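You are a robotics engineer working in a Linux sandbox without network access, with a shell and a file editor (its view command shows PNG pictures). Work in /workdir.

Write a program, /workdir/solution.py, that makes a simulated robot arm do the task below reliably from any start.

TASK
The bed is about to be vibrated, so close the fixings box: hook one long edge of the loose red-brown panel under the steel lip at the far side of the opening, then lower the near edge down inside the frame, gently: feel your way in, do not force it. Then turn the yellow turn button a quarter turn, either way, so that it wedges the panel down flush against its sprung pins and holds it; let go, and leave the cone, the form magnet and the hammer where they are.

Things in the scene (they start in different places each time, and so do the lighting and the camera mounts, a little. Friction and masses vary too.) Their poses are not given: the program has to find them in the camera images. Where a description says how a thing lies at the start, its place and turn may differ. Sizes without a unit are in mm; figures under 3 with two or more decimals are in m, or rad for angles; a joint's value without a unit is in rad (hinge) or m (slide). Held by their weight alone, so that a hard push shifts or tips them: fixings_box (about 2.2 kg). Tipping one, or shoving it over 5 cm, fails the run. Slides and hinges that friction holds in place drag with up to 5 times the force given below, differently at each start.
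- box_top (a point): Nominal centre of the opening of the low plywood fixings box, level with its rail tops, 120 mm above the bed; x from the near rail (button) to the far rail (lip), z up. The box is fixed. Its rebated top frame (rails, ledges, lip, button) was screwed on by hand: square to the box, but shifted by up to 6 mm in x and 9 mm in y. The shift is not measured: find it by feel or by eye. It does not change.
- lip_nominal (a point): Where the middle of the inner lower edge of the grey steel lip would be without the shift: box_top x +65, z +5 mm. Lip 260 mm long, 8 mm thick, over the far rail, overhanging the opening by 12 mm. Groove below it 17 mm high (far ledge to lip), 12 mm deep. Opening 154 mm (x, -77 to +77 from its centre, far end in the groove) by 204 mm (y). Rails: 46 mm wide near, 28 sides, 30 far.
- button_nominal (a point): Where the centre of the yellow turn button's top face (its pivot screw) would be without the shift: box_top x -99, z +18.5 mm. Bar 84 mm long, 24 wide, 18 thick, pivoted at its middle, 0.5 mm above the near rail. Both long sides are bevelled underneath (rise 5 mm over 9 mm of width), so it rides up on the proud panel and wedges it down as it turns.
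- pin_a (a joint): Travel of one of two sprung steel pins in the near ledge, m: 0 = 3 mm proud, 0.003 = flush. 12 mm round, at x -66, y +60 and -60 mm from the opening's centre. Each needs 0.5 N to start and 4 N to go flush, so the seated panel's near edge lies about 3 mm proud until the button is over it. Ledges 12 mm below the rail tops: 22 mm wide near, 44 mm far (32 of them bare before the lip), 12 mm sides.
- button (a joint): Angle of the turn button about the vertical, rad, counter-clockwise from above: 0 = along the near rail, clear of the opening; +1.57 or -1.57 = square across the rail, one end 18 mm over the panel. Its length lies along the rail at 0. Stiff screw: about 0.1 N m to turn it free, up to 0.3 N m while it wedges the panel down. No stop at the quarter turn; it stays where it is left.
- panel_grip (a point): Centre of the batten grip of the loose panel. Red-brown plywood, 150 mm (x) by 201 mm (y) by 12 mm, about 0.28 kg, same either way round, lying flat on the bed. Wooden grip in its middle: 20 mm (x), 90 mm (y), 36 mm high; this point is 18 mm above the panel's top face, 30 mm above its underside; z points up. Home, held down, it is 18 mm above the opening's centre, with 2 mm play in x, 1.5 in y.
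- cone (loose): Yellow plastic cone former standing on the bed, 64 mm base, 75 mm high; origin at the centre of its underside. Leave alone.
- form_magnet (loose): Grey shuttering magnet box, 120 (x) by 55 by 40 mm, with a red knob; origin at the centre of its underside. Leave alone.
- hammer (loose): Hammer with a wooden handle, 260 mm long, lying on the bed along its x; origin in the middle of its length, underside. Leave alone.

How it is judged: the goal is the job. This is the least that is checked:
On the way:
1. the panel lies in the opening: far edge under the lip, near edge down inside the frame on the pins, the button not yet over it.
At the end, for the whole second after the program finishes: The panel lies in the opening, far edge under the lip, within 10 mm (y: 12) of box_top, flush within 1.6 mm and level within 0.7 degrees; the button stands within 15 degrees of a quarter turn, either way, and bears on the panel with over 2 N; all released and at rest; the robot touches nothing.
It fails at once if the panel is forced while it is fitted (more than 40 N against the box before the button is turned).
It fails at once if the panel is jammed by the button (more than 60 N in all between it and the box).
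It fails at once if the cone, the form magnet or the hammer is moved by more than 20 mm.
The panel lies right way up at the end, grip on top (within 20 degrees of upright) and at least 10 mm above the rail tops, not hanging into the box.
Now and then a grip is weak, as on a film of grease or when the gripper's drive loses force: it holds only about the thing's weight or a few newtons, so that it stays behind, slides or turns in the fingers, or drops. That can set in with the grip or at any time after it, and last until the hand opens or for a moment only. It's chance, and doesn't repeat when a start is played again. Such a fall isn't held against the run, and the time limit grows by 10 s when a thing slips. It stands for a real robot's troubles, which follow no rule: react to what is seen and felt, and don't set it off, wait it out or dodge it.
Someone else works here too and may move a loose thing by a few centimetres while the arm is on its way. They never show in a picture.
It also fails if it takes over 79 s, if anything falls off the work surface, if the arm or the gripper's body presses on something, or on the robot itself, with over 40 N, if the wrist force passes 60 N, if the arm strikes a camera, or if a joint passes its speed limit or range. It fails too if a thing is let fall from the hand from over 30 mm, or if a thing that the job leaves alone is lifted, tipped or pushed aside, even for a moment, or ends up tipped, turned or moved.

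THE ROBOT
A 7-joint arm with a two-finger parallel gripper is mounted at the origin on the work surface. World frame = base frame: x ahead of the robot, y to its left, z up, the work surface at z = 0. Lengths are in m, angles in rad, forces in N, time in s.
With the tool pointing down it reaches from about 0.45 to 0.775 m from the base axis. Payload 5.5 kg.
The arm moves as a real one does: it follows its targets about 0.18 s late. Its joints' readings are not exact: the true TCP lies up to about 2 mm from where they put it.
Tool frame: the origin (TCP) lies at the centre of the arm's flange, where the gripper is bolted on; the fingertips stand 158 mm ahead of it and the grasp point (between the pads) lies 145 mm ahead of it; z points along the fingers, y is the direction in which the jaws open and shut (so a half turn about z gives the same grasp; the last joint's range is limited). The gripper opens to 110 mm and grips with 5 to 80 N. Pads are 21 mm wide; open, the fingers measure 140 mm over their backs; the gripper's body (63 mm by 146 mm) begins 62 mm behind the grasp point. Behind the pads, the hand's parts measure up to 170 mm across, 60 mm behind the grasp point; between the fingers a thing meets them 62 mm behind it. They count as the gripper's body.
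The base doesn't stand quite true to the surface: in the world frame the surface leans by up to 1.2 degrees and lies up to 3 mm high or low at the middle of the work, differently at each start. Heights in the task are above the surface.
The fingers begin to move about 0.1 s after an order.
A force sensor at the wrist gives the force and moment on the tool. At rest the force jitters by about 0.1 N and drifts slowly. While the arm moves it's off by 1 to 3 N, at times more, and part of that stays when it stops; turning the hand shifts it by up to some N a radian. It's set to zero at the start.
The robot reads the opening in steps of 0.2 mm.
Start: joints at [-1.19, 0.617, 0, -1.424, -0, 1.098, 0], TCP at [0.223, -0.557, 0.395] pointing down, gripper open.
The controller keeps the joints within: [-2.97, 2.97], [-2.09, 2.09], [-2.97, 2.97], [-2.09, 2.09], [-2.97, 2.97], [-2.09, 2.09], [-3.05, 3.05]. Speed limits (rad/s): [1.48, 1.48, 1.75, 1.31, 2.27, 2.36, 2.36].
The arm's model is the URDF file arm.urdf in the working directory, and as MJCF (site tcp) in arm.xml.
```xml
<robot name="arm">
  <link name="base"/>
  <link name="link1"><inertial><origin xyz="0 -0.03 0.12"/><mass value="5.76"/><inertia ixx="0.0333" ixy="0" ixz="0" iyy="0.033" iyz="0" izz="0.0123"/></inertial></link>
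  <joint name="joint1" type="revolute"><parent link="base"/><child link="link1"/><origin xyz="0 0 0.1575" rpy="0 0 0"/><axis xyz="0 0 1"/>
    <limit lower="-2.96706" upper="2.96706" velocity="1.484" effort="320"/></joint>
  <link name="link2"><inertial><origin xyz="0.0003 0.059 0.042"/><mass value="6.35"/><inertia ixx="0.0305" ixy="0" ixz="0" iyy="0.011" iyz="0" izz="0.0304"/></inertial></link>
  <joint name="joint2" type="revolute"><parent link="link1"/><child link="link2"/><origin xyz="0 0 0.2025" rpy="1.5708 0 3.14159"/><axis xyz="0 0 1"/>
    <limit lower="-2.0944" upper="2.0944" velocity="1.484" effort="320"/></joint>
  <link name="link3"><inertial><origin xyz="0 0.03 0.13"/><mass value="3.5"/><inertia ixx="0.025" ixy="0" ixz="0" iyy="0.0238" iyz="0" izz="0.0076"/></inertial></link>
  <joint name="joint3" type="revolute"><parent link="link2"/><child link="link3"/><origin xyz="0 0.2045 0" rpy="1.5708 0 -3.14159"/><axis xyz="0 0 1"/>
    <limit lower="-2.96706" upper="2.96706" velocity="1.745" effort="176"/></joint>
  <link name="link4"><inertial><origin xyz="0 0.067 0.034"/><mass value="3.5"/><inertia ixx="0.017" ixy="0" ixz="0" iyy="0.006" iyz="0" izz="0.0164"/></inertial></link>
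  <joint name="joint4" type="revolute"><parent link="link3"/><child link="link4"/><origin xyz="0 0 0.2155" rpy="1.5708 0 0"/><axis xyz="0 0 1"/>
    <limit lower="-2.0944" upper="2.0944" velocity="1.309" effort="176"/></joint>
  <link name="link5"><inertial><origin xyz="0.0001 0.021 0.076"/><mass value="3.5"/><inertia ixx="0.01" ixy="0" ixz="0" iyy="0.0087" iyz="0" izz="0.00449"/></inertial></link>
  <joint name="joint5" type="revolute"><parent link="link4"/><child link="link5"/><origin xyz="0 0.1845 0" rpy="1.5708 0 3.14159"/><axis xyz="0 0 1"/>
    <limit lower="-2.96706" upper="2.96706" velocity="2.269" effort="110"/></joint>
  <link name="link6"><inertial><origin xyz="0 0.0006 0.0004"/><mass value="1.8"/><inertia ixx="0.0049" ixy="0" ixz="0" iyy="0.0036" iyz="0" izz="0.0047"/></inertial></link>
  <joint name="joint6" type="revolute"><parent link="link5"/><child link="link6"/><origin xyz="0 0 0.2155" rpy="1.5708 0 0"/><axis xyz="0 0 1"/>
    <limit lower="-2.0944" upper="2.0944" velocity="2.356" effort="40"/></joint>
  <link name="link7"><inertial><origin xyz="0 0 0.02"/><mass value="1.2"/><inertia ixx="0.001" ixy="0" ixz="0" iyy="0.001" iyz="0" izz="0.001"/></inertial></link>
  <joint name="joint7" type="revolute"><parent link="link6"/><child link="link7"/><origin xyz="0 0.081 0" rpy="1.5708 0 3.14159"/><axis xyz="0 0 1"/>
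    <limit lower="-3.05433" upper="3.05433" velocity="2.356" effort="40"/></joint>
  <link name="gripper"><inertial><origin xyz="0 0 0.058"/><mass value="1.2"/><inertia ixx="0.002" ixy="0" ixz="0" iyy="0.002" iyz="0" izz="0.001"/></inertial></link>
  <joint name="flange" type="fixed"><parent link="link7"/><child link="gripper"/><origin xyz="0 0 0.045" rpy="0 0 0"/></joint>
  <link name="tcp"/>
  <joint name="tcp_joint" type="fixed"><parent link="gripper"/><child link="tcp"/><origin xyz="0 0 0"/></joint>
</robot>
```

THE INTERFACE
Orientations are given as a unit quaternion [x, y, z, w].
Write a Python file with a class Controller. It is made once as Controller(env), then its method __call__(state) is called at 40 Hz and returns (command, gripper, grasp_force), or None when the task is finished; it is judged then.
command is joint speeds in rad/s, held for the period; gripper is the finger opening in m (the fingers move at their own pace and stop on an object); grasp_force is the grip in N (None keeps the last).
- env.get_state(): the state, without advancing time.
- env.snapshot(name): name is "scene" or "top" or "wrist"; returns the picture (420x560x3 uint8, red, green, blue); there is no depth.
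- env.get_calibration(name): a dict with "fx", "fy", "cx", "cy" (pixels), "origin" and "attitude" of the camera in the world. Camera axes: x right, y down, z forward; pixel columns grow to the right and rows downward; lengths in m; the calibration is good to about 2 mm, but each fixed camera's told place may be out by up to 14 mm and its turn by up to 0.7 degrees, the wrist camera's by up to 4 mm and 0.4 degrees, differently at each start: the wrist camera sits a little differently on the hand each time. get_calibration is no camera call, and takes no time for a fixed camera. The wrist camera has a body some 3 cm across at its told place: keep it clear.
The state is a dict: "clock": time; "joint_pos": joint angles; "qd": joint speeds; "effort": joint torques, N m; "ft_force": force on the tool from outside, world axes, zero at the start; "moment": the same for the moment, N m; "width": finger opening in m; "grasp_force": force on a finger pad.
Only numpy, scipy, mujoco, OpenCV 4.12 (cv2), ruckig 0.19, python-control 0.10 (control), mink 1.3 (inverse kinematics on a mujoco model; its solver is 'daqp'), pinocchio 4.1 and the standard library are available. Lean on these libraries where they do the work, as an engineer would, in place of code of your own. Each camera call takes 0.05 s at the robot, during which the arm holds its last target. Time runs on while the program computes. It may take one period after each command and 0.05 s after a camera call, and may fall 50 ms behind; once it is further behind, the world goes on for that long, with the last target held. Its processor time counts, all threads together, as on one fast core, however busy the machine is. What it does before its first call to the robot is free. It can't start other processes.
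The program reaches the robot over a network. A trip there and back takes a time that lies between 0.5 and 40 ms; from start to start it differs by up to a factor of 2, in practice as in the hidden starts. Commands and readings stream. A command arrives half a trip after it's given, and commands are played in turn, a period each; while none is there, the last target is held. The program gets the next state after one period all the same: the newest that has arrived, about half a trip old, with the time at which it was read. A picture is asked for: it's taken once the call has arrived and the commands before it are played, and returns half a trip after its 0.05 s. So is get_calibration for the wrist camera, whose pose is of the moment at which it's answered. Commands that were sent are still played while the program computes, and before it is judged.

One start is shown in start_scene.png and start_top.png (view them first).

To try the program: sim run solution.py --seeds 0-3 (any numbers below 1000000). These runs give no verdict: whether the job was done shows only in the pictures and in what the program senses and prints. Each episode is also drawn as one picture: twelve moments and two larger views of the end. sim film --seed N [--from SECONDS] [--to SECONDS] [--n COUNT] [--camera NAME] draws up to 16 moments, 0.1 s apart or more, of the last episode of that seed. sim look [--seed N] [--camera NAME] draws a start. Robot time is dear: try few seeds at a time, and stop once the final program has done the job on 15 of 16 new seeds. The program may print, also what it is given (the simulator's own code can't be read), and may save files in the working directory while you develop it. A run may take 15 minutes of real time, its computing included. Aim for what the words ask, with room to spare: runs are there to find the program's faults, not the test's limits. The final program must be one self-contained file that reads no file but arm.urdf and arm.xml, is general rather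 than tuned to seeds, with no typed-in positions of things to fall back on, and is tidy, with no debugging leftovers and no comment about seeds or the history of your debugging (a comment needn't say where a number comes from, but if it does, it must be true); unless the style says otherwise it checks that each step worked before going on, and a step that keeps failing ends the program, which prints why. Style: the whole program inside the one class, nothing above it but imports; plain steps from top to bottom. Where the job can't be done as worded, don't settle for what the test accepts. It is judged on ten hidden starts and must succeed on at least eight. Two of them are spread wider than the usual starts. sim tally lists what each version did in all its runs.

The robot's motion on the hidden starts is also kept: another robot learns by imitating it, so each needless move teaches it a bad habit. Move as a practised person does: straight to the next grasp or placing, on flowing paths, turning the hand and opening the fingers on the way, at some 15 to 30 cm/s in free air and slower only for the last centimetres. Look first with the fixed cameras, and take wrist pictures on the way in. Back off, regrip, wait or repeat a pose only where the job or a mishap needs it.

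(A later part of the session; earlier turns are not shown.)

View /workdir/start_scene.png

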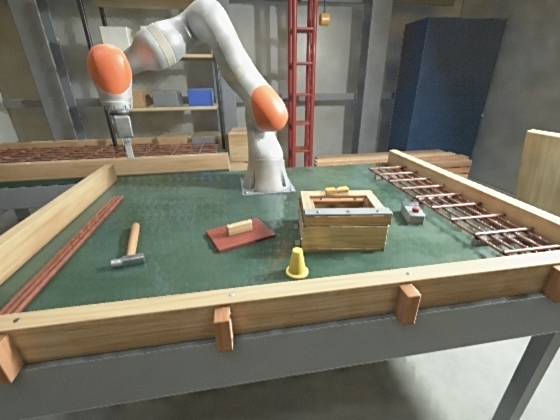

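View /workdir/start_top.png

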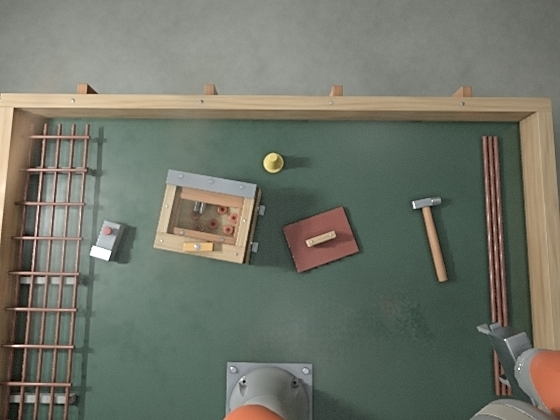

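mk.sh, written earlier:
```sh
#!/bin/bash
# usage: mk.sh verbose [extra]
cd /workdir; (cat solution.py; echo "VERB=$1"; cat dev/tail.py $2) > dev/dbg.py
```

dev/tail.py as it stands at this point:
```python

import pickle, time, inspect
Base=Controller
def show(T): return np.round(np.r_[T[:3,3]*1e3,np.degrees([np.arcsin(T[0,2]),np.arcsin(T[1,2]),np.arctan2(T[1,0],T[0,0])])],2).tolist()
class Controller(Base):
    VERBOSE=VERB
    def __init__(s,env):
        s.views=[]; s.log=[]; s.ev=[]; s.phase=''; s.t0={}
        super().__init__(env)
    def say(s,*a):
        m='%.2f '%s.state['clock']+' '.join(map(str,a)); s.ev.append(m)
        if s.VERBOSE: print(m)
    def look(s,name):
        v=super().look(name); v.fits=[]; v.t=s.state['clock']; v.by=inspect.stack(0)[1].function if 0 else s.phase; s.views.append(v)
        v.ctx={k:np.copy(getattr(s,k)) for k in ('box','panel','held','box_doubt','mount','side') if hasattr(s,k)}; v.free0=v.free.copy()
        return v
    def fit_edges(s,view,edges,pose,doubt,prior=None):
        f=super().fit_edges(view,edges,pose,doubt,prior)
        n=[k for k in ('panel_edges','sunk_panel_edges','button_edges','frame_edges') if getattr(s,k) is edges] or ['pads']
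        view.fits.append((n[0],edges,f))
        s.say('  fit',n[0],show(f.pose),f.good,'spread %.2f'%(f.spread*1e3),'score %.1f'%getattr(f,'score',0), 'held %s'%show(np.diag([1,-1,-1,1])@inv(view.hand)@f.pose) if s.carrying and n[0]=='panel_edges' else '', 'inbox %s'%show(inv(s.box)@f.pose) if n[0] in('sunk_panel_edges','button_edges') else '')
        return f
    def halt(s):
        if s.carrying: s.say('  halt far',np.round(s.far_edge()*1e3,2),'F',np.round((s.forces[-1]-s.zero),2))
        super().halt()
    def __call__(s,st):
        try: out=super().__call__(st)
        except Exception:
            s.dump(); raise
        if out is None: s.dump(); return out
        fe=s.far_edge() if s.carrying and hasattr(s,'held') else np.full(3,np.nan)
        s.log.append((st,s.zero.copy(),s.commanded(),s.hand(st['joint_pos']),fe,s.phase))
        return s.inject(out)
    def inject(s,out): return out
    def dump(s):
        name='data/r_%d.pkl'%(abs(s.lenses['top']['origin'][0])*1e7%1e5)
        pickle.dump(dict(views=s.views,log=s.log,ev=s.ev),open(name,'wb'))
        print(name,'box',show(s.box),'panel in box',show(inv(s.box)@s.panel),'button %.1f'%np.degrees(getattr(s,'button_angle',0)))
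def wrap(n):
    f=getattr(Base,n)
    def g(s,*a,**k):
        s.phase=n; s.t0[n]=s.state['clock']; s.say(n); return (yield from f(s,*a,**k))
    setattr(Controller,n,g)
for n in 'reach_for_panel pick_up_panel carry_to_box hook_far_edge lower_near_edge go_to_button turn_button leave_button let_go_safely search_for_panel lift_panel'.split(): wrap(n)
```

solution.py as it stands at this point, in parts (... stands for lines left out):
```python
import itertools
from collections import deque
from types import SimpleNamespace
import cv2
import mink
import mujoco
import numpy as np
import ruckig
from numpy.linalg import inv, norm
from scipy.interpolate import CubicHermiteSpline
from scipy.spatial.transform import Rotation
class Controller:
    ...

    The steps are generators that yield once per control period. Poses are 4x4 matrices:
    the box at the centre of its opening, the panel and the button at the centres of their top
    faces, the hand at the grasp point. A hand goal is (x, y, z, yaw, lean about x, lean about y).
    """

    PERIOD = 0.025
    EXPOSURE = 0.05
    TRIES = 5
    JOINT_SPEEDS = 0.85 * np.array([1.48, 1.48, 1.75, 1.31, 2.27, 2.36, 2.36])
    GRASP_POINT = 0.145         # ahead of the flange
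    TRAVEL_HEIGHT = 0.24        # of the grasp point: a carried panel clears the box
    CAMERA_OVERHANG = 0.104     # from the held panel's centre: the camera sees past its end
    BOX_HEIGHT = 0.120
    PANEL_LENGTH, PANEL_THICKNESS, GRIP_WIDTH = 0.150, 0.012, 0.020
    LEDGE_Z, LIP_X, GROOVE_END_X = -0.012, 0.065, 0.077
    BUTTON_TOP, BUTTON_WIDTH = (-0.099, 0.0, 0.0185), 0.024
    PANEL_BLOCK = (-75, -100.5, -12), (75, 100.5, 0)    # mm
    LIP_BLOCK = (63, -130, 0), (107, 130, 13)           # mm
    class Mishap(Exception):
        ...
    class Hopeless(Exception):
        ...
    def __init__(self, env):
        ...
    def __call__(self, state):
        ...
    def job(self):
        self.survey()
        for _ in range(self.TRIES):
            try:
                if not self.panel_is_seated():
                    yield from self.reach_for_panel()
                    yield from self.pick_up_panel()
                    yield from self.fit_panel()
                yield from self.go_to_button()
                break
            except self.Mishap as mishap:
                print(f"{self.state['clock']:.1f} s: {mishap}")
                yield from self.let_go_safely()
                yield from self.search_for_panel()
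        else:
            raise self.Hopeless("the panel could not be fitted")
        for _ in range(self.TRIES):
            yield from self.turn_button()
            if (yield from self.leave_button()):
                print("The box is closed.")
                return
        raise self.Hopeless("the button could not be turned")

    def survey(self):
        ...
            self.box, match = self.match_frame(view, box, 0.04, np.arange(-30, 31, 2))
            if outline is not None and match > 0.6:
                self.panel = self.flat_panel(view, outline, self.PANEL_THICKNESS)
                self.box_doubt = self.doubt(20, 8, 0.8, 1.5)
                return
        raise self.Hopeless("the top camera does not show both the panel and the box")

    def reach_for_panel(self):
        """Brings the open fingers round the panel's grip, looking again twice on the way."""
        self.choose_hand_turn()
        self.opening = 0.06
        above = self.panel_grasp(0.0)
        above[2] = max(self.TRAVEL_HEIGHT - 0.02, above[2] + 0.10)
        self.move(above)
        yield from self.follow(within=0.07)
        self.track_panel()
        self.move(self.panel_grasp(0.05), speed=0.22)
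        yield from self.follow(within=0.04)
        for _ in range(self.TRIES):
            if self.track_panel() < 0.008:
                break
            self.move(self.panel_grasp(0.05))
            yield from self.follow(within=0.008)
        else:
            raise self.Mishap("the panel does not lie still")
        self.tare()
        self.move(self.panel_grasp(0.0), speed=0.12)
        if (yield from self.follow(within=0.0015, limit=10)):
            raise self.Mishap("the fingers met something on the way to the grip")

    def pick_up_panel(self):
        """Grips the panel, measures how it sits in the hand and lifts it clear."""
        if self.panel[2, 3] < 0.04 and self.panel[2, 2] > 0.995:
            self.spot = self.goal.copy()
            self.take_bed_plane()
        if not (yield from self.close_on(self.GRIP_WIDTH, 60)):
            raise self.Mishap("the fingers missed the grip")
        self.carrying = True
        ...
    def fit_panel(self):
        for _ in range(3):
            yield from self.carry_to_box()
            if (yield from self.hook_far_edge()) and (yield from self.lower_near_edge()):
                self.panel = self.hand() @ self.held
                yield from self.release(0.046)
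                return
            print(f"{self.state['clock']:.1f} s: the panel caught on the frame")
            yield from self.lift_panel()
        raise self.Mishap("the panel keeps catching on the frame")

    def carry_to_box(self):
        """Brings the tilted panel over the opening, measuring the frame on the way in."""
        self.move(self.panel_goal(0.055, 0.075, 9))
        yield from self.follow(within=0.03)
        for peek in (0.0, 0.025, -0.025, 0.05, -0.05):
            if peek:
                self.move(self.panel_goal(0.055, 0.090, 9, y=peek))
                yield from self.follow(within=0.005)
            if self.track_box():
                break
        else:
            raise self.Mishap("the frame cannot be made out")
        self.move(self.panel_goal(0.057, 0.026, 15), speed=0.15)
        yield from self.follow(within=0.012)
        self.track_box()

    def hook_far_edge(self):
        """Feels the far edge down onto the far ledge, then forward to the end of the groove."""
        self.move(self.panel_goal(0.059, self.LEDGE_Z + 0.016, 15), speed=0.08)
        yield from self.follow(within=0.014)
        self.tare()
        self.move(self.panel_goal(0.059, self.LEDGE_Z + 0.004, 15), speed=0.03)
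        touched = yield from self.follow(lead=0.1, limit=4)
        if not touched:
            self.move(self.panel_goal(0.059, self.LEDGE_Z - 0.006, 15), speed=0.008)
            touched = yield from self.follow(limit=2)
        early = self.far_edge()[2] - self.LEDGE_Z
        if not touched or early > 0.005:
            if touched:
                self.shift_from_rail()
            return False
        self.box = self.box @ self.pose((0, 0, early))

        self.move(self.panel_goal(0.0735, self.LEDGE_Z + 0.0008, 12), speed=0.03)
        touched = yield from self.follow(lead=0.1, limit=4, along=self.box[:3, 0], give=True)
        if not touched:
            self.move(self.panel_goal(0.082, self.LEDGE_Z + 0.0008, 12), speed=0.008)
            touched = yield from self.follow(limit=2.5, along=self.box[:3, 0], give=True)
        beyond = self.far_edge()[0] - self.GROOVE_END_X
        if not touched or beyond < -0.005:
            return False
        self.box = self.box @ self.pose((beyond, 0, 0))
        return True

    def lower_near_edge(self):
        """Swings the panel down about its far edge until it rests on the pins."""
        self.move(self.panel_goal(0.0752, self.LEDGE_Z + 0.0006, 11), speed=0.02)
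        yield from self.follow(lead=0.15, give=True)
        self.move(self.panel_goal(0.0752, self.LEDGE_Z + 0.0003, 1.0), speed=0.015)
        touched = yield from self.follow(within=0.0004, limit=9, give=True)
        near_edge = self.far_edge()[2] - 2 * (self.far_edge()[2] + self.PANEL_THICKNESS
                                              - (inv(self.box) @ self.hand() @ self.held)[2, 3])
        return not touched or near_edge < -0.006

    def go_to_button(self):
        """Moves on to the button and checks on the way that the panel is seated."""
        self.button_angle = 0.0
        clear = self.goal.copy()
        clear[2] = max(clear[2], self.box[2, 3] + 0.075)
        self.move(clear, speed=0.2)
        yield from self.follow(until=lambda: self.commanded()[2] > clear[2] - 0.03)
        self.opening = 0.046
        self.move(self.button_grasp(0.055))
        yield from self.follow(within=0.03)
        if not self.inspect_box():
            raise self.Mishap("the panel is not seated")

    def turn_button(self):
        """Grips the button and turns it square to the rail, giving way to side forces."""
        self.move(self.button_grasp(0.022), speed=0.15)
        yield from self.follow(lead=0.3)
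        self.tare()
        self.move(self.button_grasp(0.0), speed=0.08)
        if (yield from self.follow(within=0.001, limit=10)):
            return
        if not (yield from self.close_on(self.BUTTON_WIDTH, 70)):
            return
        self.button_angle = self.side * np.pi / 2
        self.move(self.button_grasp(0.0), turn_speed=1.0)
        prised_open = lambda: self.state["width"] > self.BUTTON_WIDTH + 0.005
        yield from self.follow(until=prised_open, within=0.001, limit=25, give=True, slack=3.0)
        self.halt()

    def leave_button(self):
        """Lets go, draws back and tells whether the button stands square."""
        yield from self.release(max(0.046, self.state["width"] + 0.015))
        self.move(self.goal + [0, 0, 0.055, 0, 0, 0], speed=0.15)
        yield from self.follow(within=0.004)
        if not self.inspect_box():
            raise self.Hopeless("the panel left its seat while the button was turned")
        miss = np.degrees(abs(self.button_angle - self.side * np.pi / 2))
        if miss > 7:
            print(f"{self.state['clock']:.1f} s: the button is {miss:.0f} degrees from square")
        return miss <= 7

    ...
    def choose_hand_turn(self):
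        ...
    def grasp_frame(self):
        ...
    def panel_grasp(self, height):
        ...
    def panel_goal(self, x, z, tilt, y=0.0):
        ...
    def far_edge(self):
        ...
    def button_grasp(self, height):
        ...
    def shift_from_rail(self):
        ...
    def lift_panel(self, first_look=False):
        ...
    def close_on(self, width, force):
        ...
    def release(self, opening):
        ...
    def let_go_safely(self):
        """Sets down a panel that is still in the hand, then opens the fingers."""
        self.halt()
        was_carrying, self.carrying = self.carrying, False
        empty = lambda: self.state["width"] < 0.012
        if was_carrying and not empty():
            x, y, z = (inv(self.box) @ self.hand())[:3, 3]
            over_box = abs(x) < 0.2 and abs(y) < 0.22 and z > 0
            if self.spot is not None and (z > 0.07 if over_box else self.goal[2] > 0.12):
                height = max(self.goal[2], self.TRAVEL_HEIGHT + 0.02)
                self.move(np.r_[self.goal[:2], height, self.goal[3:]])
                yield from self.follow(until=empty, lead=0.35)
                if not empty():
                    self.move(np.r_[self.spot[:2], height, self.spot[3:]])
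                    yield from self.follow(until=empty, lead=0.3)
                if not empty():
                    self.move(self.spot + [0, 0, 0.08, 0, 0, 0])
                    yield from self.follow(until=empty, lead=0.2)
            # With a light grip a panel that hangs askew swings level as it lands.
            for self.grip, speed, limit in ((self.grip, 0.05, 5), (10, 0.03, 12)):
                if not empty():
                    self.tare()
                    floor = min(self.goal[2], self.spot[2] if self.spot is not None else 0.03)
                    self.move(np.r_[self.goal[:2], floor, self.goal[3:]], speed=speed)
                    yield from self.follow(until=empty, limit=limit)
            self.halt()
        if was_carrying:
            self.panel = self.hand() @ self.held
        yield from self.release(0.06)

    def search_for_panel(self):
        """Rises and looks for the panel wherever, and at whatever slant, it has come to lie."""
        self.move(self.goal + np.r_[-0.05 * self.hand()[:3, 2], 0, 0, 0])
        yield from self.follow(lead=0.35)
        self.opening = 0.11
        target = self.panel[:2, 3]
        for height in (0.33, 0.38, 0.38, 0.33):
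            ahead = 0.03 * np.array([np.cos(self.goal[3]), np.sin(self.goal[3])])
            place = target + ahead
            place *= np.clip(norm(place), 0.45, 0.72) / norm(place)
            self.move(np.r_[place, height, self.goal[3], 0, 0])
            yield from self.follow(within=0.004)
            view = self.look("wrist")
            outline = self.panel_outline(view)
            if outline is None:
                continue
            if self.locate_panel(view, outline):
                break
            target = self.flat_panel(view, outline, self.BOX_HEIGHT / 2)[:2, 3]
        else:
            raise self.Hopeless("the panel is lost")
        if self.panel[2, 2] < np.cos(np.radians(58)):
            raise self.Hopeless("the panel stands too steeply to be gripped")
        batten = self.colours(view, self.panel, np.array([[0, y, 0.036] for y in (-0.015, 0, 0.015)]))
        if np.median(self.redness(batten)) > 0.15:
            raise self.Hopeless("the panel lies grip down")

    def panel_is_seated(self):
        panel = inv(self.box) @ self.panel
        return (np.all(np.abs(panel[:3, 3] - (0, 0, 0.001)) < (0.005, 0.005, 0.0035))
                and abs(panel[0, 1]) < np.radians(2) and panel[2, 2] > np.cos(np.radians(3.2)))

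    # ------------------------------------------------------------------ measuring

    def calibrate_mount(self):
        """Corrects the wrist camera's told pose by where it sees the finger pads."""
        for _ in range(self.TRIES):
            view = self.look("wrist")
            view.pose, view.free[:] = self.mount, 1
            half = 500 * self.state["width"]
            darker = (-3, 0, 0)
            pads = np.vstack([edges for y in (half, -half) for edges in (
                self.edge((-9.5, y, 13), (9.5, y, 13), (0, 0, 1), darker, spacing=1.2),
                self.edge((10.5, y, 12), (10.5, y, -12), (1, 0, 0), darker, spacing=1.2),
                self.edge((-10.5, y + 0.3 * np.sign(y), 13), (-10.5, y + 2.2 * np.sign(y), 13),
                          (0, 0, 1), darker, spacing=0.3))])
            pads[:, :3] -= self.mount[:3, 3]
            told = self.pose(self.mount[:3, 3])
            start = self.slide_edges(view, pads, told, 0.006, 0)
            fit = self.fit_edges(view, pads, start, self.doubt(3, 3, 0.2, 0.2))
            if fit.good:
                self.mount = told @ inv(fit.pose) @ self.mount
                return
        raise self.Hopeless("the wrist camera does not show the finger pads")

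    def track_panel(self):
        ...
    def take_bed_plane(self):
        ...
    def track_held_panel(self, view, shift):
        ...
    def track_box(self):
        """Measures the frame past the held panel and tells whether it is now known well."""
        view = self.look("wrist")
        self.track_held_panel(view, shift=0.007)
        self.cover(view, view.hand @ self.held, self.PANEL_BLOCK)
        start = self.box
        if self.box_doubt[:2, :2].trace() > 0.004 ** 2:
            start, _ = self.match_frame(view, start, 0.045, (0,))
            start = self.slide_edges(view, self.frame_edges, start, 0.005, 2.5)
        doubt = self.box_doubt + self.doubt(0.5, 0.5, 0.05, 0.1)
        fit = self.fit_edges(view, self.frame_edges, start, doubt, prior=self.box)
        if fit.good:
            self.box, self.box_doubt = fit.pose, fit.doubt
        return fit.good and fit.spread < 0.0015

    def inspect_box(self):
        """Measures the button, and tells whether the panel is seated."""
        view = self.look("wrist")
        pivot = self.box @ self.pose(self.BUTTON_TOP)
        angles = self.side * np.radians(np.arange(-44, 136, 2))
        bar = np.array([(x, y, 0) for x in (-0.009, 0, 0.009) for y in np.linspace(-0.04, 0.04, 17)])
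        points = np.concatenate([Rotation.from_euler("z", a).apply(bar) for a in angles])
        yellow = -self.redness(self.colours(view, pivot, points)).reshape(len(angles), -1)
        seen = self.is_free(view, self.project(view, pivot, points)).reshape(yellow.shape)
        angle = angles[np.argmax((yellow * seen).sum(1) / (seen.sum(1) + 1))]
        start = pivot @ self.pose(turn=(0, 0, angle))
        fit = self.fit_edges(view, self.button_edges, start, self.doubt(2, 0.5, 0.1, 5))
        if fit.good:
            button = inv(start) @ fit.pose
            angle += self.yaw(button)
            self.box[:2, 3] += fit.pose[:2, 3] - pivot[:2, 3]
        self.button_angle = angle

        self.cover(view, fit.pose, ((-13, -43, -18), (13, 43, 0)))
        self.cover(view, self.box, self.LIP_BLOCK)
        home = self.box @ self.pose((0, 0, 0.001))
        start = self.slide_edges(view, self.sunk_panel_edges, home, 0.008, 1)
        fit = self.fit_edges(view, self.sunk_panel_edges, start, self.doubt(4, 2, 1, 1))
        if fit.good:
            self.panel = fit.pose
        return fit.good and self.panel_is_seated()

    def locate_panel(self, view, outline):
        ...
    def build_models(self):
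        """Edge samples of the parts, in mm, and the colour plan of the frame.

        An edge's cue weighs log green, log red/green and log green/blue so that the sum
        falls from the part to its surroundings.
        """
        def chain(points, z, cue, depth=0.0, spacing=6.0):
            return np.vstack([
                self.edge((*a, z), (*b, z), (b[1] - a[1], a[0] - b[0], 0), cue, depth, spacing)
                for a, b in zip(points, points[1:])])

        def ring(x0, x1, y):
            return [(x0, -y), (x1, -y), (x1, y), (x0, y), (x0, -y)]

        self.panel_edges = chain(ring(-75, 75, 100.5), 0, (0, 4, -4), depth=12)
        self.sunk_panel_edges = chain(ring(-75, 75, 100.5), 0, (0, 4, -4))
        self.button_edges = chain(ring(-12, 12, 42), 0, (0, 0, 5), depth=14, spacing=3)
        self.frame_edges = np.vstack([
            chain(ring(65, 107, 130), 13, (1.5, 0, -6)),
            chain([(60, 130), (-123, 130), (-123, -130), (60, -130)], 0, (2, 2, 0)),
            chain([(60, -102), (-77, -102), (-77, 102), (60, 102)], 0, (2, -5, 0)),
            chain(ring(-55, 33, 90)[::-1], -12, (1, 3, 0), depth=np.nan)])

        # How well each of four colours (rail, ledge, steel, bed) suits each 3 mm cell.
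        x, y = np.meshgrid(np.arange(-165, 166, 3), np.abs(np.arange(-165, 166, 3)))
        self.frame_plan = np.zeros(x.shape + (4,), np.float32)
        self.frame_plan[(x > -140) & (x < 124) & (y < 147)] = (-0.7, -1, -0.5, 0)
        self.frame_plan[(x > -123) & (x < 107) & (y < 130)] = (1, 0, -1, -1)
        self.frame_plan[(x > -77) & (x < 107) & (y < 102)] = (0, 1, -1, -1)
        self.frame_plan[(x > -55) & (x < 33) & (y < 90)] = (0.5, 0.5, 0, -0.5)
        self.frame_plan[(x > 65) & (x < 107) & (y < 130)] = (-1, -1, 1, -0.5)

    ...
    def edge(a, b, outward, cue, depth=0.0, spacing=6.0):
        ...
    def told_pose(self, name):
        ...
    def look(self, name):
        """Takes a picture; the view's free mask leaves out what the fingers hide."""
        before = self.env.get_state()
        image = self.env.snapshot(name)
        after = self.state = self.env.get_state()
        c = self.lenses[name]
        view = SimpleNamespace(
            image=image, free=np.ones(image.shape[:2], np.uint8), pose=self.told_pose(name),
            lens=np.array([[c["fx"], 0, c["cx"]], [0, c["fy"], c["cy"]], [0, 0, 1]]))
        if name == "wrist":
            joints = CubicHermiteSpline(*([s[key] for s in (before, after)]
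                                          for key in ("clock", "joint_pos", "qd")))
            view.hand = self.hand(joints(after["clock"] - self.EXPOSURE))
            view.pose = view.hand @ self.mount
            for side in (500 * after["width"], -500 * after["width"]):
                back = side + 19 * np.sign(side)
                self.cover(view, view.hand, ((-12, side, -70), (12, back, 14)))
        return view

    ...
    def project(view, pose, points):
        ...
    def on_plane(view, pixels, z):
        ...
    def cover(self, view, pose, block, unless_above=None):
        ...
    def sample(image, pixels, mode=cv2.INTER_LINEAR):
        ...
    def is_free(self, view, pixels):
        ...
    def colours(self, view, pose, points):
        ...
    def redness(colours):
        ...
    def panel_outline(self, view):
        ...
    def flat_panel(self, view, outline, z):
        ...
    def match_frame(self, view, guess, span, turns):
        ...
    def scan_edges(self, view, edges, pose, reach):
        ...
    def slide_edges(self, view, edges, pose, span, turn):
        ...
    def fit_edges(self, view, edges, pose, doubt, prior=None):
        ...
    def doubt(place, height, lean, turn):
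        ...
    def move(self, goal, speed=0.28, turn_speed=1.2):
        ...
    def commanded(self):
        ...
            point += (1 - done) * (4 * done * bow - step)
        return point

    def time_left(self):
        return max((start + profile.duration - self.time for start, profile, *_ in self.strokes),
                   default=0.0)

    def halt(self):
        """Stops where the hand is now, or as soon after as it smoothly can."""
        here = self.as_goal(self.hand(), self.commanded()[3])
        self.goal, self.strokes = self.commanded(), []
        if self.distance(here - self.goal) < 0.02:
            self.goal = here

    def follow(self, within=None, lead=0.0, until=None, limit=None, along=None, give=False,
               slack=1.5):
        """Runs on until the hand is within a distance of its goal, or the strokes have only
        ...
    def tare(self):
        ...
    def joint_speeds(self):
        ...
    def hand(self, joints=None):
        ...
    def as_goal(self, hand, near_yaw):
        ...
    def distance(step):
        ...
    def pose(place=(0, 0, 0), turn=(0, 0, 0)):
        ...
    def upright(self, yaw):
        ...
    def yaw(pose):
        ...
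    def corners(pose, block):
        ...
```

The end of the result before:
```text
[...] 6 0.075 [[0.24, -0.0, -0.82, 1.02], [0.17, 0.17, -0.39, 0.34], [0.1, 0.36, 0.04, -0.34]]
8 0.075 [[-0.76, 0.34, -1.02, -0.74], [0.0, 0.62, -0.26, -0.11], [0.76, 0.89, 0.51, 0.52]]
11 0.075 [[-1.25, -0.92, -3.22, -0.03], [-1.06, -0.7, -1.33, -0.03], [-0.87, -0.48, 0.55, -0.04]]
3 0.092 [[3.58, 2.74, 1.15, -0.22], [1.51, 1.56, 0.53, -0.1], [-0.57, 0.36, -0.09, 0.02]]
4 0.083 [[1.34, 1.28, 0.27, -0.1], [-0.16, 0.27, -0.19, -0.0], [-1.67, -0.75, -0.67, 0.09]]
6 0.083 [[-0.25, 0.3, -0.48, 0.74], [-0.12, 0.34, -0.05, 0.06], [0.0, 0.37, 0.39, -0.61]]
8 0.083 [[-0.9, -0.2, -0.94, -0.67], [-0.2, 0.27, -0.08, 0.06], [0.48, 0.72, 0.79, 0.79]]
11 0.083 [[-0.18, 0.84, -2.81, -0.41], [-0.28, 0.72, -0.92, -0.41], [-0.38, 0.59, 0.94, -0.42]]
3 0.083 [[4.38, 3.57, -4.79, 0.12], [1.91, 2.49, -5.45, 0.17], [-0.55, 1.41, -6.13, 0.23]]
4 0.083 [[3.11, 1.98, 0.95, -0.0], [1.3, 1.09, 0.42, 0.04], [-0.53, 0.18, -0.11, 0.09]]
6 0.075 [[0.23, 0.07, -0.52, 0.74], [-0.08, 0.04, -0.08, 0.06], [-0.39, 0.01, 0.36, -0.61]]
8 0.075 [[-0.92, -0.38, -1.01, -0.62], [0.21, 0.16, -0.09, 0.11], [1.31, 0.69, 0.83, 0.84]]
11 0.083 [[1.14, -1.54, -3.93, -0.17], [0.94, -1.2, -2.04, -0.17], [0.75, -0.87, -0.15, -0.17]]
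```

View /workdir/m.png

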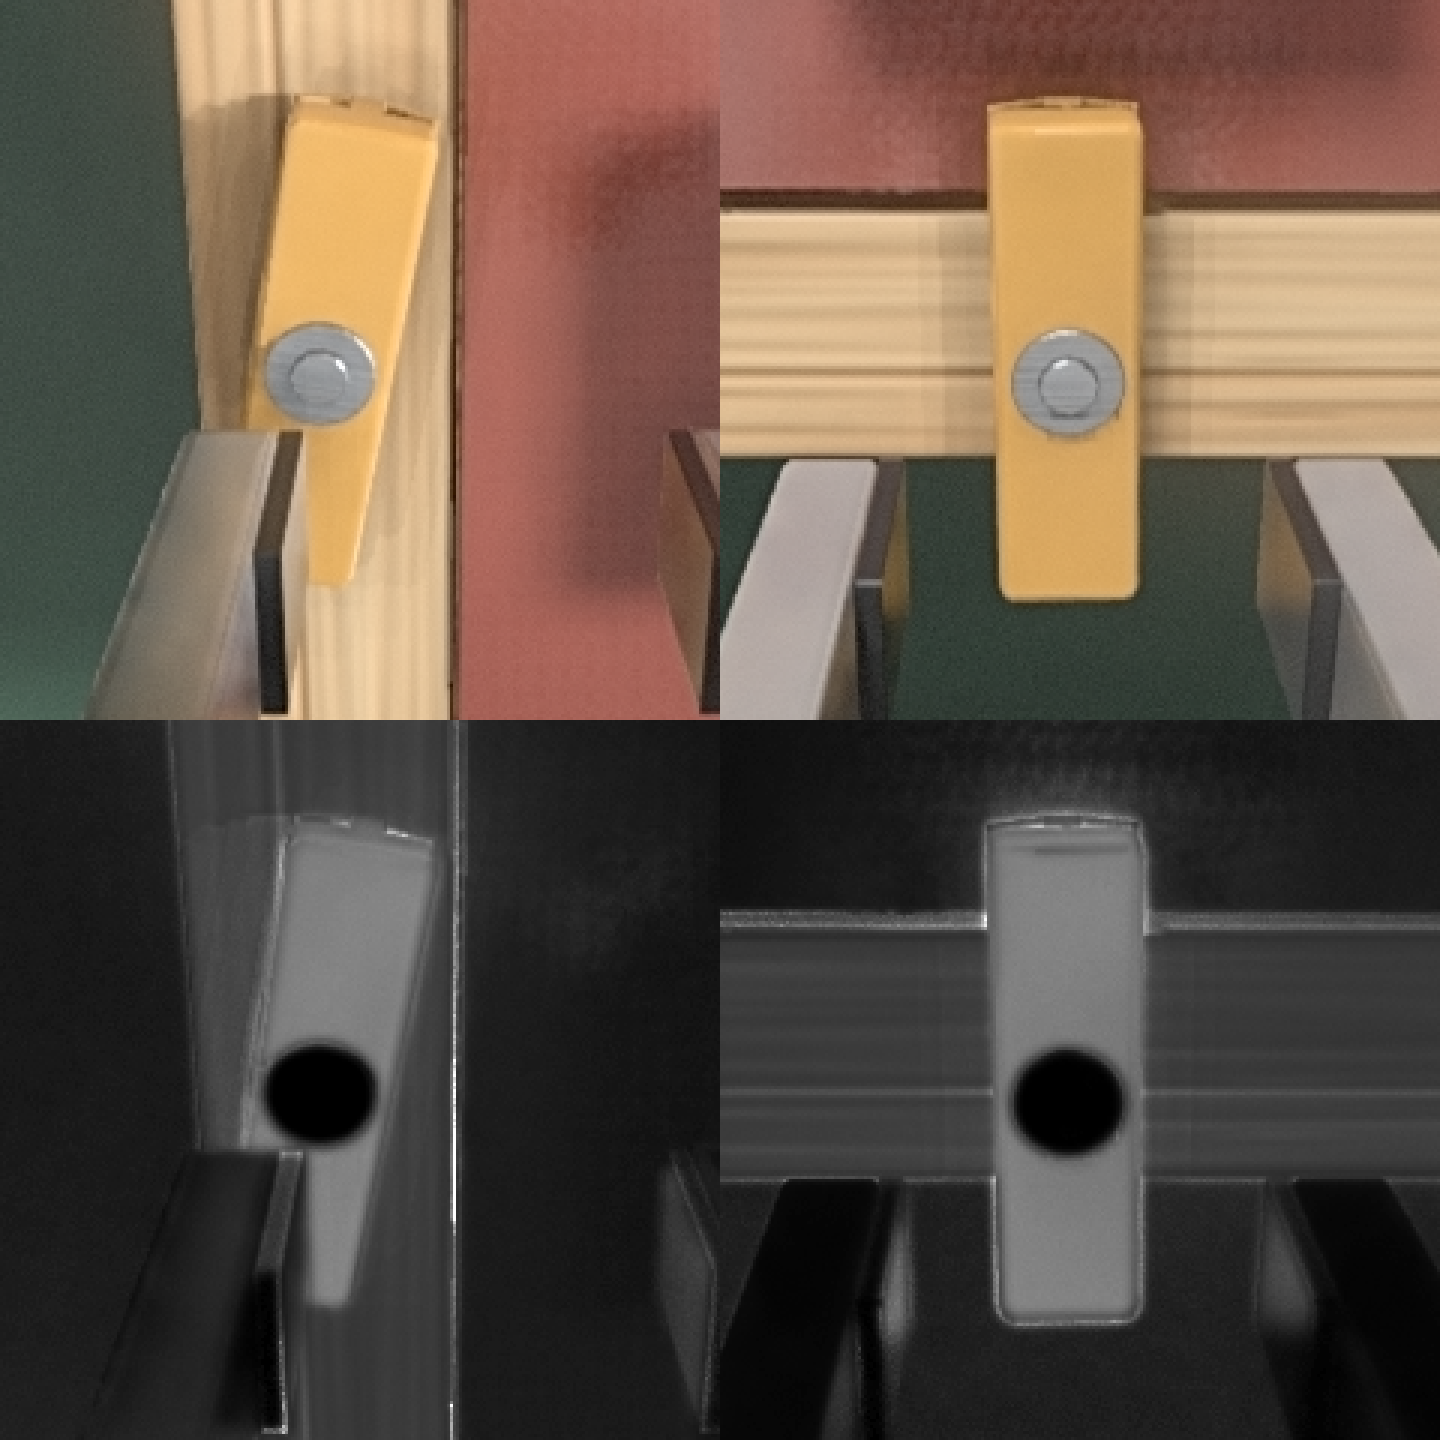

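```bash
cd /workdir; cat > dev/ed.py <<'E'
import re
class Ed:
    def __init__(s): s.t=open('/workdir/solution.py').read()
    def rep(s,a,b):
        assert s.t.count(a)==1,(s.t.count(a),a); s.t=s.t.replace(a,b)
    def fn(s,name,new):
        m=re.search(r'    def %s\(.*?(?=\n\n    (def |@|# ---))'%name,s.t,re.S); assert m,name
        s.t=s.t[:m.start()]+new.strip('\n')+s.t[m.end():]
    def save(s): open('/workdir/solution.py','w').write(s.t)
E
cat > dev/e1.py <<'E'
from ed import Ed
e=Ed()
e.rep("EXPOSURE = 0.05\n","PICTURE_AGE = 0.053         # when the camera call returns\n"); e.rep("self.EXPOSURE","self.PICTURE_AGE")
e.fn('reach_for_panel','''
    def reach_for_panel(self):
        """Brings the open fingers round the panel's grip, looking twice more on the way."""
        self.choose_hand_turn()
        self.opening = 0.064
        above = self.panel_grasp(0.07)
        above[2] = max(self.TRAVEL_HEIGHT - 0.02, above[2] + 0.03)
        self.move(above)
        yield from self.follow(lead=0.55)
        self.move(self.panel_grasp(0.07), speed=0.2)
        yield from self.follow(within=0.115)
        self.track_panel()
        self.move(self.panel_grasp(0.04), speed=0.15)
        yield from self.follow(within=0.025)
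        for _ in range(self.TRIES):
            if self.track_panel() < 0.008:
                break
            self.move(self.panel_grasp(0.04))
            yield from self.follow(within=0.01)
        else:
            raise self.Mishap("the panel does not lie still")
        self.tare()
        self.move(self.panel_grasp(0.0), speed=0.09)
        if (yield from self.follow(within=0.0015, limit=10)):
            raise self.Mishap("the fingers met something on the way to the grip")
''')
e.fn('carry_to_box','''
    def carry_to_box(self):
        """Brings the tilted panel over the opening, measuring the frame on the way in."""
        self.move(self.panel_goal(0.055, 0.075, 9))
        yield from self.follow(within=0.025)
        self.track_box()
        for aside in (0.0, 0.0, 0.0, 0.02, -0.02, 0.0):
            self.move(self.panel_goal(0.057, 0.030 + abs(aside), 15, y=aside), speed=0.15)
            yield from self.follow(within=0.009)
            if self.track_box() and not aside:
                return
        raise self.Mishap("the frame cannot be made out")
''')
e.fn('hook_far_edge','''
    def hook_far_edge(self):
        """Feels the far edge down onto the far ledge, then forward to the end of the groove."""
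        forward, down = self.box[:3, 0], -self.box[:3, 2]
        self.move(self.panel_goal(0.059, 0.004, 15), speed=0.08)
        yield from self.follow(lead=0.25, limit=8)
        self.move(self.panel_goal(0.059, self.LEDGE_Z + 0.002, 15), speed=0.018)
        yield from self.follow(until=lambda: self.held_edge(1)[1] < 0.006, limit=8)
        self.tare()
        touched = yield from self.follow(lead=0.1, limit=3, along=down, give=True)
        if not touched:
            self.move(self.panel_goal(0.059, self.LEDGE_Z - 0.006, 15), speed=0.005)
            touched = yield from self.follow(limit=2, along=down, give=True)
        early = self.held_edge(1)[1] - self.LEDGE_Z
        if not touched or early > 0.005:
            if touched:
                self.shift_from_rail()
            return False
        self.box = self.box @ self.pose((0, 0, early))

        self.move(self.panel_goal(0.0745, self.LEDGE_Z + 0.0008, 12), speed=0.025)
        touched = yield from self.follow(lead=0.1, limit=4, along=forward, give=True)
        if not touched:
            self.move(self.panel_goal(0.082, self.LEDGE_Z + 0.0008, 12), speed=0.005)
            touched = yield from self.follow(limit=2.2, along=forward, give=True)
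        beyond = self.held_edge(1)[0] - self.GROOVE_END_X
        if not touched or beyond < -0.005:
            return False
        self.box = self.box @ self.pose((beyond, 0, 0))
        return True
''')
e.fn('lower_near_edge','''
    def lower_near_edge(self):
        """Swings the panel down about its far edge until the pins take its weight."""
        down = -self.box[:3, 2]
        self.move(self.panel_goal(0.0752, self.LEDGE_Z + 0.0008, 11), speed=0.02)
        yield from self.follow(lead=0.2, give=True)
        self.move(self.panel_goal(0.0752, self.LEDGE_Z + 0.0005, 2), speed=0.015)
        touched = yield from self.follow(lead=0.1, limit=5, along=down, give=True)
        if not touched:
            self.move(self.panel_goal(0.0752, self.LEDGE_Z, -1), speed=0.005)
            touched = yield from self.follow(limit=2, along=down, give=True)
        return touched and self.held_edge(-1)[1] < -0.005
''')
e.fn('go_to_button','''
    def go_to_button(self):
        """Moves on to the button and checks on the way that the panel is seated."""
        self.button_angle = 0.0
        clear = self.box[2, 3] + 0.07
        if self.goal[2] < clear:
            self.move(np.r_[self.goal[:2], clear, self.goal[3:]], speed=0.2)
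            yield from self.follow(until=lambda: self.commanded()[2] > clear - 0.025)
        self.opening = 0.046
        self.move(self.button_grasp(0.05))
        yield from self.follow(within=0.018)
        if not self.inspect_box():
            raise self.Mishap("the panel is not seated")
''')
e.fn('turn_button','''
    def turn_button(self):
        """Grips the button and turns it square to the rail, giving way to side forces."""
        self.move(self.button_grasp(0.022), speed=0.15)
        yield from self.follow(lead=0.35)
        self.tare()
        self.move(self.button_grasp(0.0), speed=0.08)
        if (yield from self.follow(within=0.001, limit=10)):
            return
        if not (yield from self.close_on(self.BUTTON_WIDTH, 70)):
            return
        self.button_angle = self.side * np.pi / 2
        self.move(self.button_grasp(0.0), turn_speed=1.0)
        yield from self.follow(until=lambda: self.state["width"] > self.BUTTON_WIDTH + 0.005,
                               within=0.001, limit=25, give=True)
        self.halt()
''')
e.rep("yield from self.follow(within=0.004)\n        if not self.inspect_box","yield from self.follow(within=0.002)\n        if not self.inspect_box")
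e.fn('far_edge','''
    def held_edge(self, end):
        """The x of the top and the z of the bottom of the far (1) or near (-1) edge, in the box."""
        panel = inv(self.box) @ self.hand() @ self.held
        x, _, z, _ = panel @ [end * self.side * self.PANEL_LENGTH / 2, 0, 0, 1]
        return x, z - self.PANEL_THICKNESS * panel[2, 2]
''')
e.rep('''        self.halt()
        was_carrying''','''        self.goal, self.strokes = self.commanded(), []
        was_carrying''')
e.fn('halt','''
    def halt(self):
        """Drops the strokes and takes the target back to where the hand is now."""
        self.goal, self.strokes = self.as_goal(self.hand(), self.commanded()[3]), []
''')
e.fn('follow','''
    def follow(self, within=None, lead=0.0, until=None, limit=None, along=None, give=False):
        """Runs on until the hand is within a distance of its goal, or the strokes have only
        lead seconds left, or until() holds.

        Halts and returns True on a force over limit, counted against the direction along if
        that is given. With give, the hand and the box's estimate yield to the other forces.
        """
        for tick in itertools.count():
            if self.carrying and self.state["width"] < 0.012:
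                raise self.Mishap("the panel has slipped out of the fingers")
            force = (self.forces[-1] - self.zero)[:3]
            if limit and tick and (norm(force) if along is None else -force @ along) > limit:
                self.halt()
                return True
            if norm(self.state["ft_force"]) > 35:
                self.halt()
                raise self.Mishap("the hand ran into something")
            if give:
                if along is not None:
                    force = force - along * (force @ along)
                shift = 0.0004 * self.PERIOD * (force - force.clip(-2, 2))
                self.goal[:3] += shift
                self.box[:3, 3] += shift
            if until and until():
                return False
            if within is None:
                if self.time_left() <= lead:
                    return False
            elif self.distance(self.as_goal(self.hand(), self.goal[3]) - self.goal) < within:
                return False
            if tick == 0 or self.time_left() > 0:
                deadline = self.time + 0.8
            elif self.time > deadline:
                return False
            yield
''')
e.rep('''        if fit.good:
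            self.box, self.box_doubt = fit.pose, fit.doubt
        return fit.good and fit.spread < 0.0015''','''        if not fit.good:
            self.box = start
            return False
        correction = norm((inv(self.box) @ fit.pose)[:2, 3])
        self.box, self.box_doubt = fit.pose, fit.doubt
        return fit.spread < 0.0015 and np.sqrt(fit.doubt[1, 1]) < 0.0006 and correction < 0.006''')
e.rep('''        yellow = -self.redness(self.colours(view, pivot, points)).reshape(len(angles), -1)
''','''        colours = self.colours(view, pivot, points).reshape(len(angles), -1, 3) + 8.0
        yellow = np.log(colours[..., 1] / colours[..., 2])
''')
e.rep('''        start = pivot @ self.pose(turn=(0, 0, angle))
        fit = self.fit_edges(view, self.button_edges, start, self.doubt(2, 0.5, 0.1, 5))
        if fit.good:
            button = inv(start) @ fit.pose
            angle += self.yaw(button)
''','''        start = pivot @ self.pose(turn=(0, 0, angle))
        fit = self.fit_edges(view, self.button_edges, start, self.doubt(2, 0.5, 0.1, 5))
        if fit.good:
            angle += self.yaw(inv(start) @ fit.pose)
''')
e.rep("self.doubt(4, 2, 1, 1))","self.doubt(4, 3, 2, 1))")
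e.rep('''        self.button_edges = chain(ring(-12, 12, 42), 0, (0, 0, 5), depth=14, spacing=3)
''','''        washer = [(9.5 * np.cos(a), 9.5 * np.sin(a)) for a in np.linspace(0, 2 * np.pi, 17)]
        self.button_edges = np.vstack([
            chain([(12, -38), (12, 38)], -1, (0, 0, 6), depth=12, spacing=3),
            chain([(-12, 38), (-12, -38)], -1, (0, 0, 6), depth=12, spacing=3),
            chain(washer, 1, (0, 0, -4))])
''')
e.fn('panel_is_seated','''
    def panel_is_seated(self):
        """Tells whether the panel lies in the opening, on the pins or flush, and on no rail."""
        panel = inv(self.box) @ self.panel
        slant = np.degrees(np.arcsin(panel[:2, 2])) - (0.6, 0)
        return (np.all(np.abs(panel[:3, 3]) < 0.006) and np.all(np.abs(slant) < (2.4, 1.8))
                and abs(panel[0, 1]) < np.radians(2.5))
''')
e.save()
E
(cd dev; python e1.py); sed -i 's/s.far_edge() if/np.r_[s.held_edge(1),s.held_edge(-1)[1]] if/; s/np.round(s.far_edge()\*1e3,2)/np.round(np.r_[s.held_edge(1),s.held_edge(-1)[1]]*1e3,2).tolist()/' dev/tail.py; dev/mk.sh 1; sim run dev/dbg.py --seeds 2-5
```

```text
seed 2: ran (7.92 s, 0.26 s of it while the program computed)
  peaks (forces smoothed over 0.04 s; joint_speed as a share of its limit): {'wrist_N': 5.96, 'joint_speed': 0.85}
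  printed:
    0.08   fit pads [-80.53, 7.13, -123.35, 0.0, -0.06, 0.08] True spread 0.76 score 17.9  
    0.16 reach_for_panel
    2.52   fit panel_edges [101.37, -878.4, 11.97, -0.0, -0.0, 90.2] False spread 10.83 score 2.9  
    2.5 s: the panel is not where it was
    2.52 let_go_safely
    2.55 search_for_panel
    Stopped: the panel is lost
    data/r_1385.pkl box [496.77, 265.8, 120.0, 0.0, 0.0, -12.0] panel in box [-166.96, -1182.04, -108.0, 0.0, 0.0, 97.71] button 0.0
seed 3: ran (22.1 s, 0.27 s of it while the program computed)
  peaks (forces smoothed over 0.04 s; joint_speed as a share of its limit): {'wrist_N': 5.97, 'joint_speed': 0.44}; upsets: ['panel was moved 25 mm at 2.9 s']
  printed:
    0.11   fit pads [-83.83, 7.6, -125.29, 0.01, 0.06, -0.07] True spread 0.76 score 17.7  
    0.19 reach_for_panel
    3.67   fit panel_edges [596.34, 85.74, 10.54, -1.05, 0.48, 47.21] True spread 0.50 score 22.1  
    4.43   fit panel_edges [597.58, 86.37, 10.18, -0.69, 0.35, 47.08] True spread 0.78 score 12.4  
    5.36 pick_up_panel
    5.68 lift_panel
    6.19   fit panel_edges [598.46, 85.7, 20.76, -0.79, 0.41, 47.19] True spread 1.33 score 12.3 held [18.4, -0.29, -17.23, 0.12, 0.05, -89.89] 
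    6.44 carry_to_box
    8.53   fit panel_edges [498.7, -296.7, 218.18, 7.83, 0.48, 3.84] True spread 1.35 score 10.8 held [18.28, -0.15, -17.18, -0.05, 0.16, -89.91] 
    8.53   fit frame_edges [512.16, -298.38, 114.12, -0.7, 0.28, 2.37] True spread 0.41 score 18.7  
    9.36   fit panel_edges [496.96, -301.07, 182.08, 13.54, 0.68, 2.22] True spread 1.37 score 9.2 held [17.98, -1.18, -15.77, -0.04, -0.03, -89.93] 
    9.36   fit frame_edges [512.35, -298.66, 114.34, -0.7, 0.29, 2.36] True spread 0.40 score 9.6  
    9.36 hook_far_edge
    11.06   halt far [58.98, -10.92, 27.91] F [-0.54 -0.21  2.47  0.09  0.06  0.03]
    12.38   halt far [76.46, -11.31, 19.94] F [-2.51 -0.56  1.01 -0.1   0.65  0.23]
    12.38 lower_near_edge
    14.13   halt far [75.17, -11.78, -9.82] F [-0.53  0.19  2.53  0.07  0.69  0.01]
    14.36 go_to_button
    15.80   fit button_edges [413.43, -302.98, 132.89, -0.7, 0.29, -5.47] True spread 0.40 score 12.0  inbox [-98.06, -0.37, 18.42, -0.0, 0.0, -7.83]
    15.80   fit sunk_panel_edges [510.06, -300.12, 118.21, -0.79, -0.65, 2.5] True spread 0.50 score 12.8  inbox [-2.51, -1.03, 2.6, -0.13, -0.94, 0.14]
    15.80 turn_button
    19.52 leave_button
    20.78   fit button_edges [413.0, -302.55, 133.04, -0.7, 0.29, 91.11] True spread 0.40 score 13.4  inbox [-99.29, 0.43, 18.39, -0.0, -0.0, 88.76]
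    20.78   fit sunk_panel_edges [514.83, -297.28, 117.86, -0.58, 0.06, 2.58] True spread 1.39 score 8.5  inbox [2.77, 1.17, 2.0, 0.11, -0.24, 0.22]
    The box is closed.
    data/r_15392.pkl box [512.13, -298.57, 115.84, -0.7, 0.29, 2.36] panel in box [2.77, 1.17, 2.0, 0.11, -0.24, 0.22] button 88.8
seed 4: ran (20.42 s, 0.27 s of it while the program computed)
  peaks (forces smoothed over 0.04 s; joint_speed as a share of its limit): {'wrist_N': 5.67, 'joint_speed': 0.52}
  printed:
    0.10   fit pads [-84.08, 7.55, -120.61, -0.0, 0.09, -0.11] True spread 0.76 score 17.5  
    0.17 reach_for_panel
    3.00   fit panel_edges [581.8, -170.73, 14.94, 0.68, 0.59, 146.82] True spread 0.46 score 24.3  
    3.68   fit panel_edges [582.23, -170.83, 13.79, 0.5, -0.46, 146.81] True spread 0.70 score 11.5  
    4.61 pick_up_panel
    4.91 lift_panel
    5.41   fit panel_edges [582.63, -169.77, 23.51, -0.03, -1.59, 146.91] True spread 1.28 score 13.6 held [18.73, -0.05, -18.1, 1.25, 0.14, -89.9] 
    5.66 carry_to_box
    7.34   fit panel_edges [597.58, 120.92, 222.34, 8.71, -2.26, 166.82] True spread 1.31 score 12.2 held [19.31, -0.09, -18.41, 1.22, 0.09, -89.91] 
    7.34   fit frame_edges [622.91, 139.23, 121.14, 0.48, -0.38, -11.44] True spread 0.42 score 11.1  
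    8.15   fit panel_edges [606.85, 141.78, 187.8, 14.27, -3.08, 168.53] True spread 1.28 score 13.4 held [18.42, -0.09, -18.3, 1.17, 0.07, -89.9] 
    8.15   fit frame_edges [622.96, 138.72, 120.74, 0.45, -0.33, -11.44] True spread 0.47 score 9.1  
    8.15 hook_far_edge
    9.62   halt far [58.97, -9.47, 29.37] F [-0.21  0.29  2.91 -0.15  0.06 -0.02]
    10.93   halt far [76.32, -11.48, 19.8] F [-2.22  0.66 -2.11 -0.03  0.61 -0.02]
    10.93 lower_near_edge
    12.65   halt far [75.14, -11.83, -9.72] F [-0.08  0.3   2.11  0.05  0.62 -0.02]
    12.88 go_to_button
    14.31   fit button_edges [525.46, 159.46, 142.83, 0.45, -0.34, -12.2] True spread 0.37 score 12.5  inbox [-99.1, 1.08, 18.39, 0.0, -0.0, -0.76]
    14.31   fit sunk_panel_edges [619.7, 141.25, 124.61, 0.86, -0.12, -11.57] True spread 0.51 score 9.5  inbox [-2.87, 0.78, 1.02, 0.35, 0.29, -0.13]
    14.31 turn_button
    17.88 leave_button
    19.12   fit button_edges [525.94, 159.64, 142.88, 0.45, -0.34, -100.03] True spread 0.37 score 12.8  inbox [-98.57, 0.28, 18.41, -0.0, -0.0, -88.59]
    19.12   fit sunk_panel_edges [625.26, 138.85, 125.63, 0.99, 0.07, -11.74] True spread 1.30 score 9.5  inbox [2.62, -0.74, 2.06, 0.44, 0.5, -0.3]
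    The box is closed.
    data/r_36583.pkl box [622.82, 140.11, 123.6, 0.45, -0.33, -11.44] panel in box [2.62, -0.74, 2.06, 0.44, 0.5, -0.3] button -88.6
seed 5: ran (22.42 s, 0.26 s of it while the program computed)
  peaks (forces smoothed over 0.04 s; joint_speed as a share of its limit): {'wrist_N': 6.1, 'joint_speed': 0.45}
  printed:
    0.08   fit pads [-86.05, 6.81, -121.72, -0.02, -0.03, 0.05] True spread 0.76 score 18.6  
    0.16 reach_for_panel
    3.85   fit panel_edges [639.08, 96.07, 12.94, 0.17, -0.29, 148.98] True spread 0.44 score 25.7  
    4.53   fit panel_edges [638.79, 96.16, 13.42, -0.34, -0.98, 148.91] True spread 0.64 score 14.1  
    5.42 pick_up_panel
    5.72 lift_panel
    6.22   fit panel_edges [638.87, 96.4, 23.46, -0.08, -0.59, 148.89] True spread 1.28 score 16.0 held [21.38, 0.09, -17.71, -0.43, -0.01, -90.01] 
    6.47 carry_to_box
    8.45   fit panel_edges [512.45, -258.98, 213.06, 8.14, -2.16, 170.82] True spread 1.30 score 12.4 held [21.93, -0.24, -18.01, -0.38, -0.03, -90.17] 
    8.45   fit frame_edges [529.75, -281.62, 114.17, -0.33, -0.96, -6.16] False spread 1.37 score 6.6  
    9.26   fit panel_edges [518.95, -280.08, 180.29, 13.74, -2.63, 173.56] True spread 1.35 score 10.1 held [20.79, -0.17, -18.0, -0.34, 0.01, -90.13] 
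    9.26   fit frame_edges [528.12, -280.93, 113.64, -0.34, -0.96, -6.08] True spread 0.62 score 7.1  
    9.32   fit panel_edges [520.09, -280.0, 177.62, 14.2, -2.69, 173.73] True spread 1.30 score 12.4 held [20.33, -0.11, -18.0, -0.31, 0.06, -90.08] 
    9.32   fit frame_edges [528.14, -280.92, 113.83, -0.34, -0.96, -6.07] True spread 0.50 score 7.0  
    9.32 hook_far_edge
    10.95   halt far [58.98, -10.54, 28.29] F [ 0.04  0.23  2.73 -0.15  0.04 -0.02]
    12.68   halt far [78.48, -11.3, 19.97] F [-3.28 -0.03  0.98  0.04  0.81  0.15]
    12.68 lower_near_edge
    14.38   halt far [75.16, -11.74, -9.42] F [-0.42 -0.01  2.38  0.04  0.71 -0.  ]
    14.60 go_to_button
    16.02   fit button_edges [431.14, -271.98, 133.51, -0.34, -0.96, 5.22] True spread 0.37 score 13.8  inbox [-98.56, -0.99, 18.43, 0.0, 0.0, 11.29]
    16.02   fit sunk_panel_edges [527.4, -279.36, 114.71, 0.73, -2.03, -5.87] True spread 0.47 score 10.8  inbox [-2.58, 2.5, -0.83, 1.18, -0.94, 0.18]
    16.02 turn_button
    19.88 leave_button
    21.11   fit button_edges [430.37, -271.17, 133.54, -0.34, -0.96, -95.62] True spread 0.47 score 10.1  inbox [-99.29, 0.38, 18.38, -0.0, 0.01, -89.56]
    21.11   fit sunk_panel_edges [531.02, -282.74, 119.15, -0.01, -2.36, -5.54] True spread 1.36 score 9.5  inbox [2.24, -1.12, 3.58, 0.48, -1.35, 0.52]
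    The box is closed.
    data/r_7304.pkl box [528.93, -281.32, 115.58, -0.34, -0.96, -6.07] panel in box [2.24, -1.12, 3.58, 0.48, -1.35, 0.52] button -89.6
seed 2 drawn, picture: /workdir/pics/film_10_2.png
seed 3 drawn, picture: /workdir/pics/film_10_3.png
seed 4 drawn, picture: /workdir/pics/film_10_4.png
seed 5 drawn, picture: /workdir/pics/film_10_5.png
4 run
```

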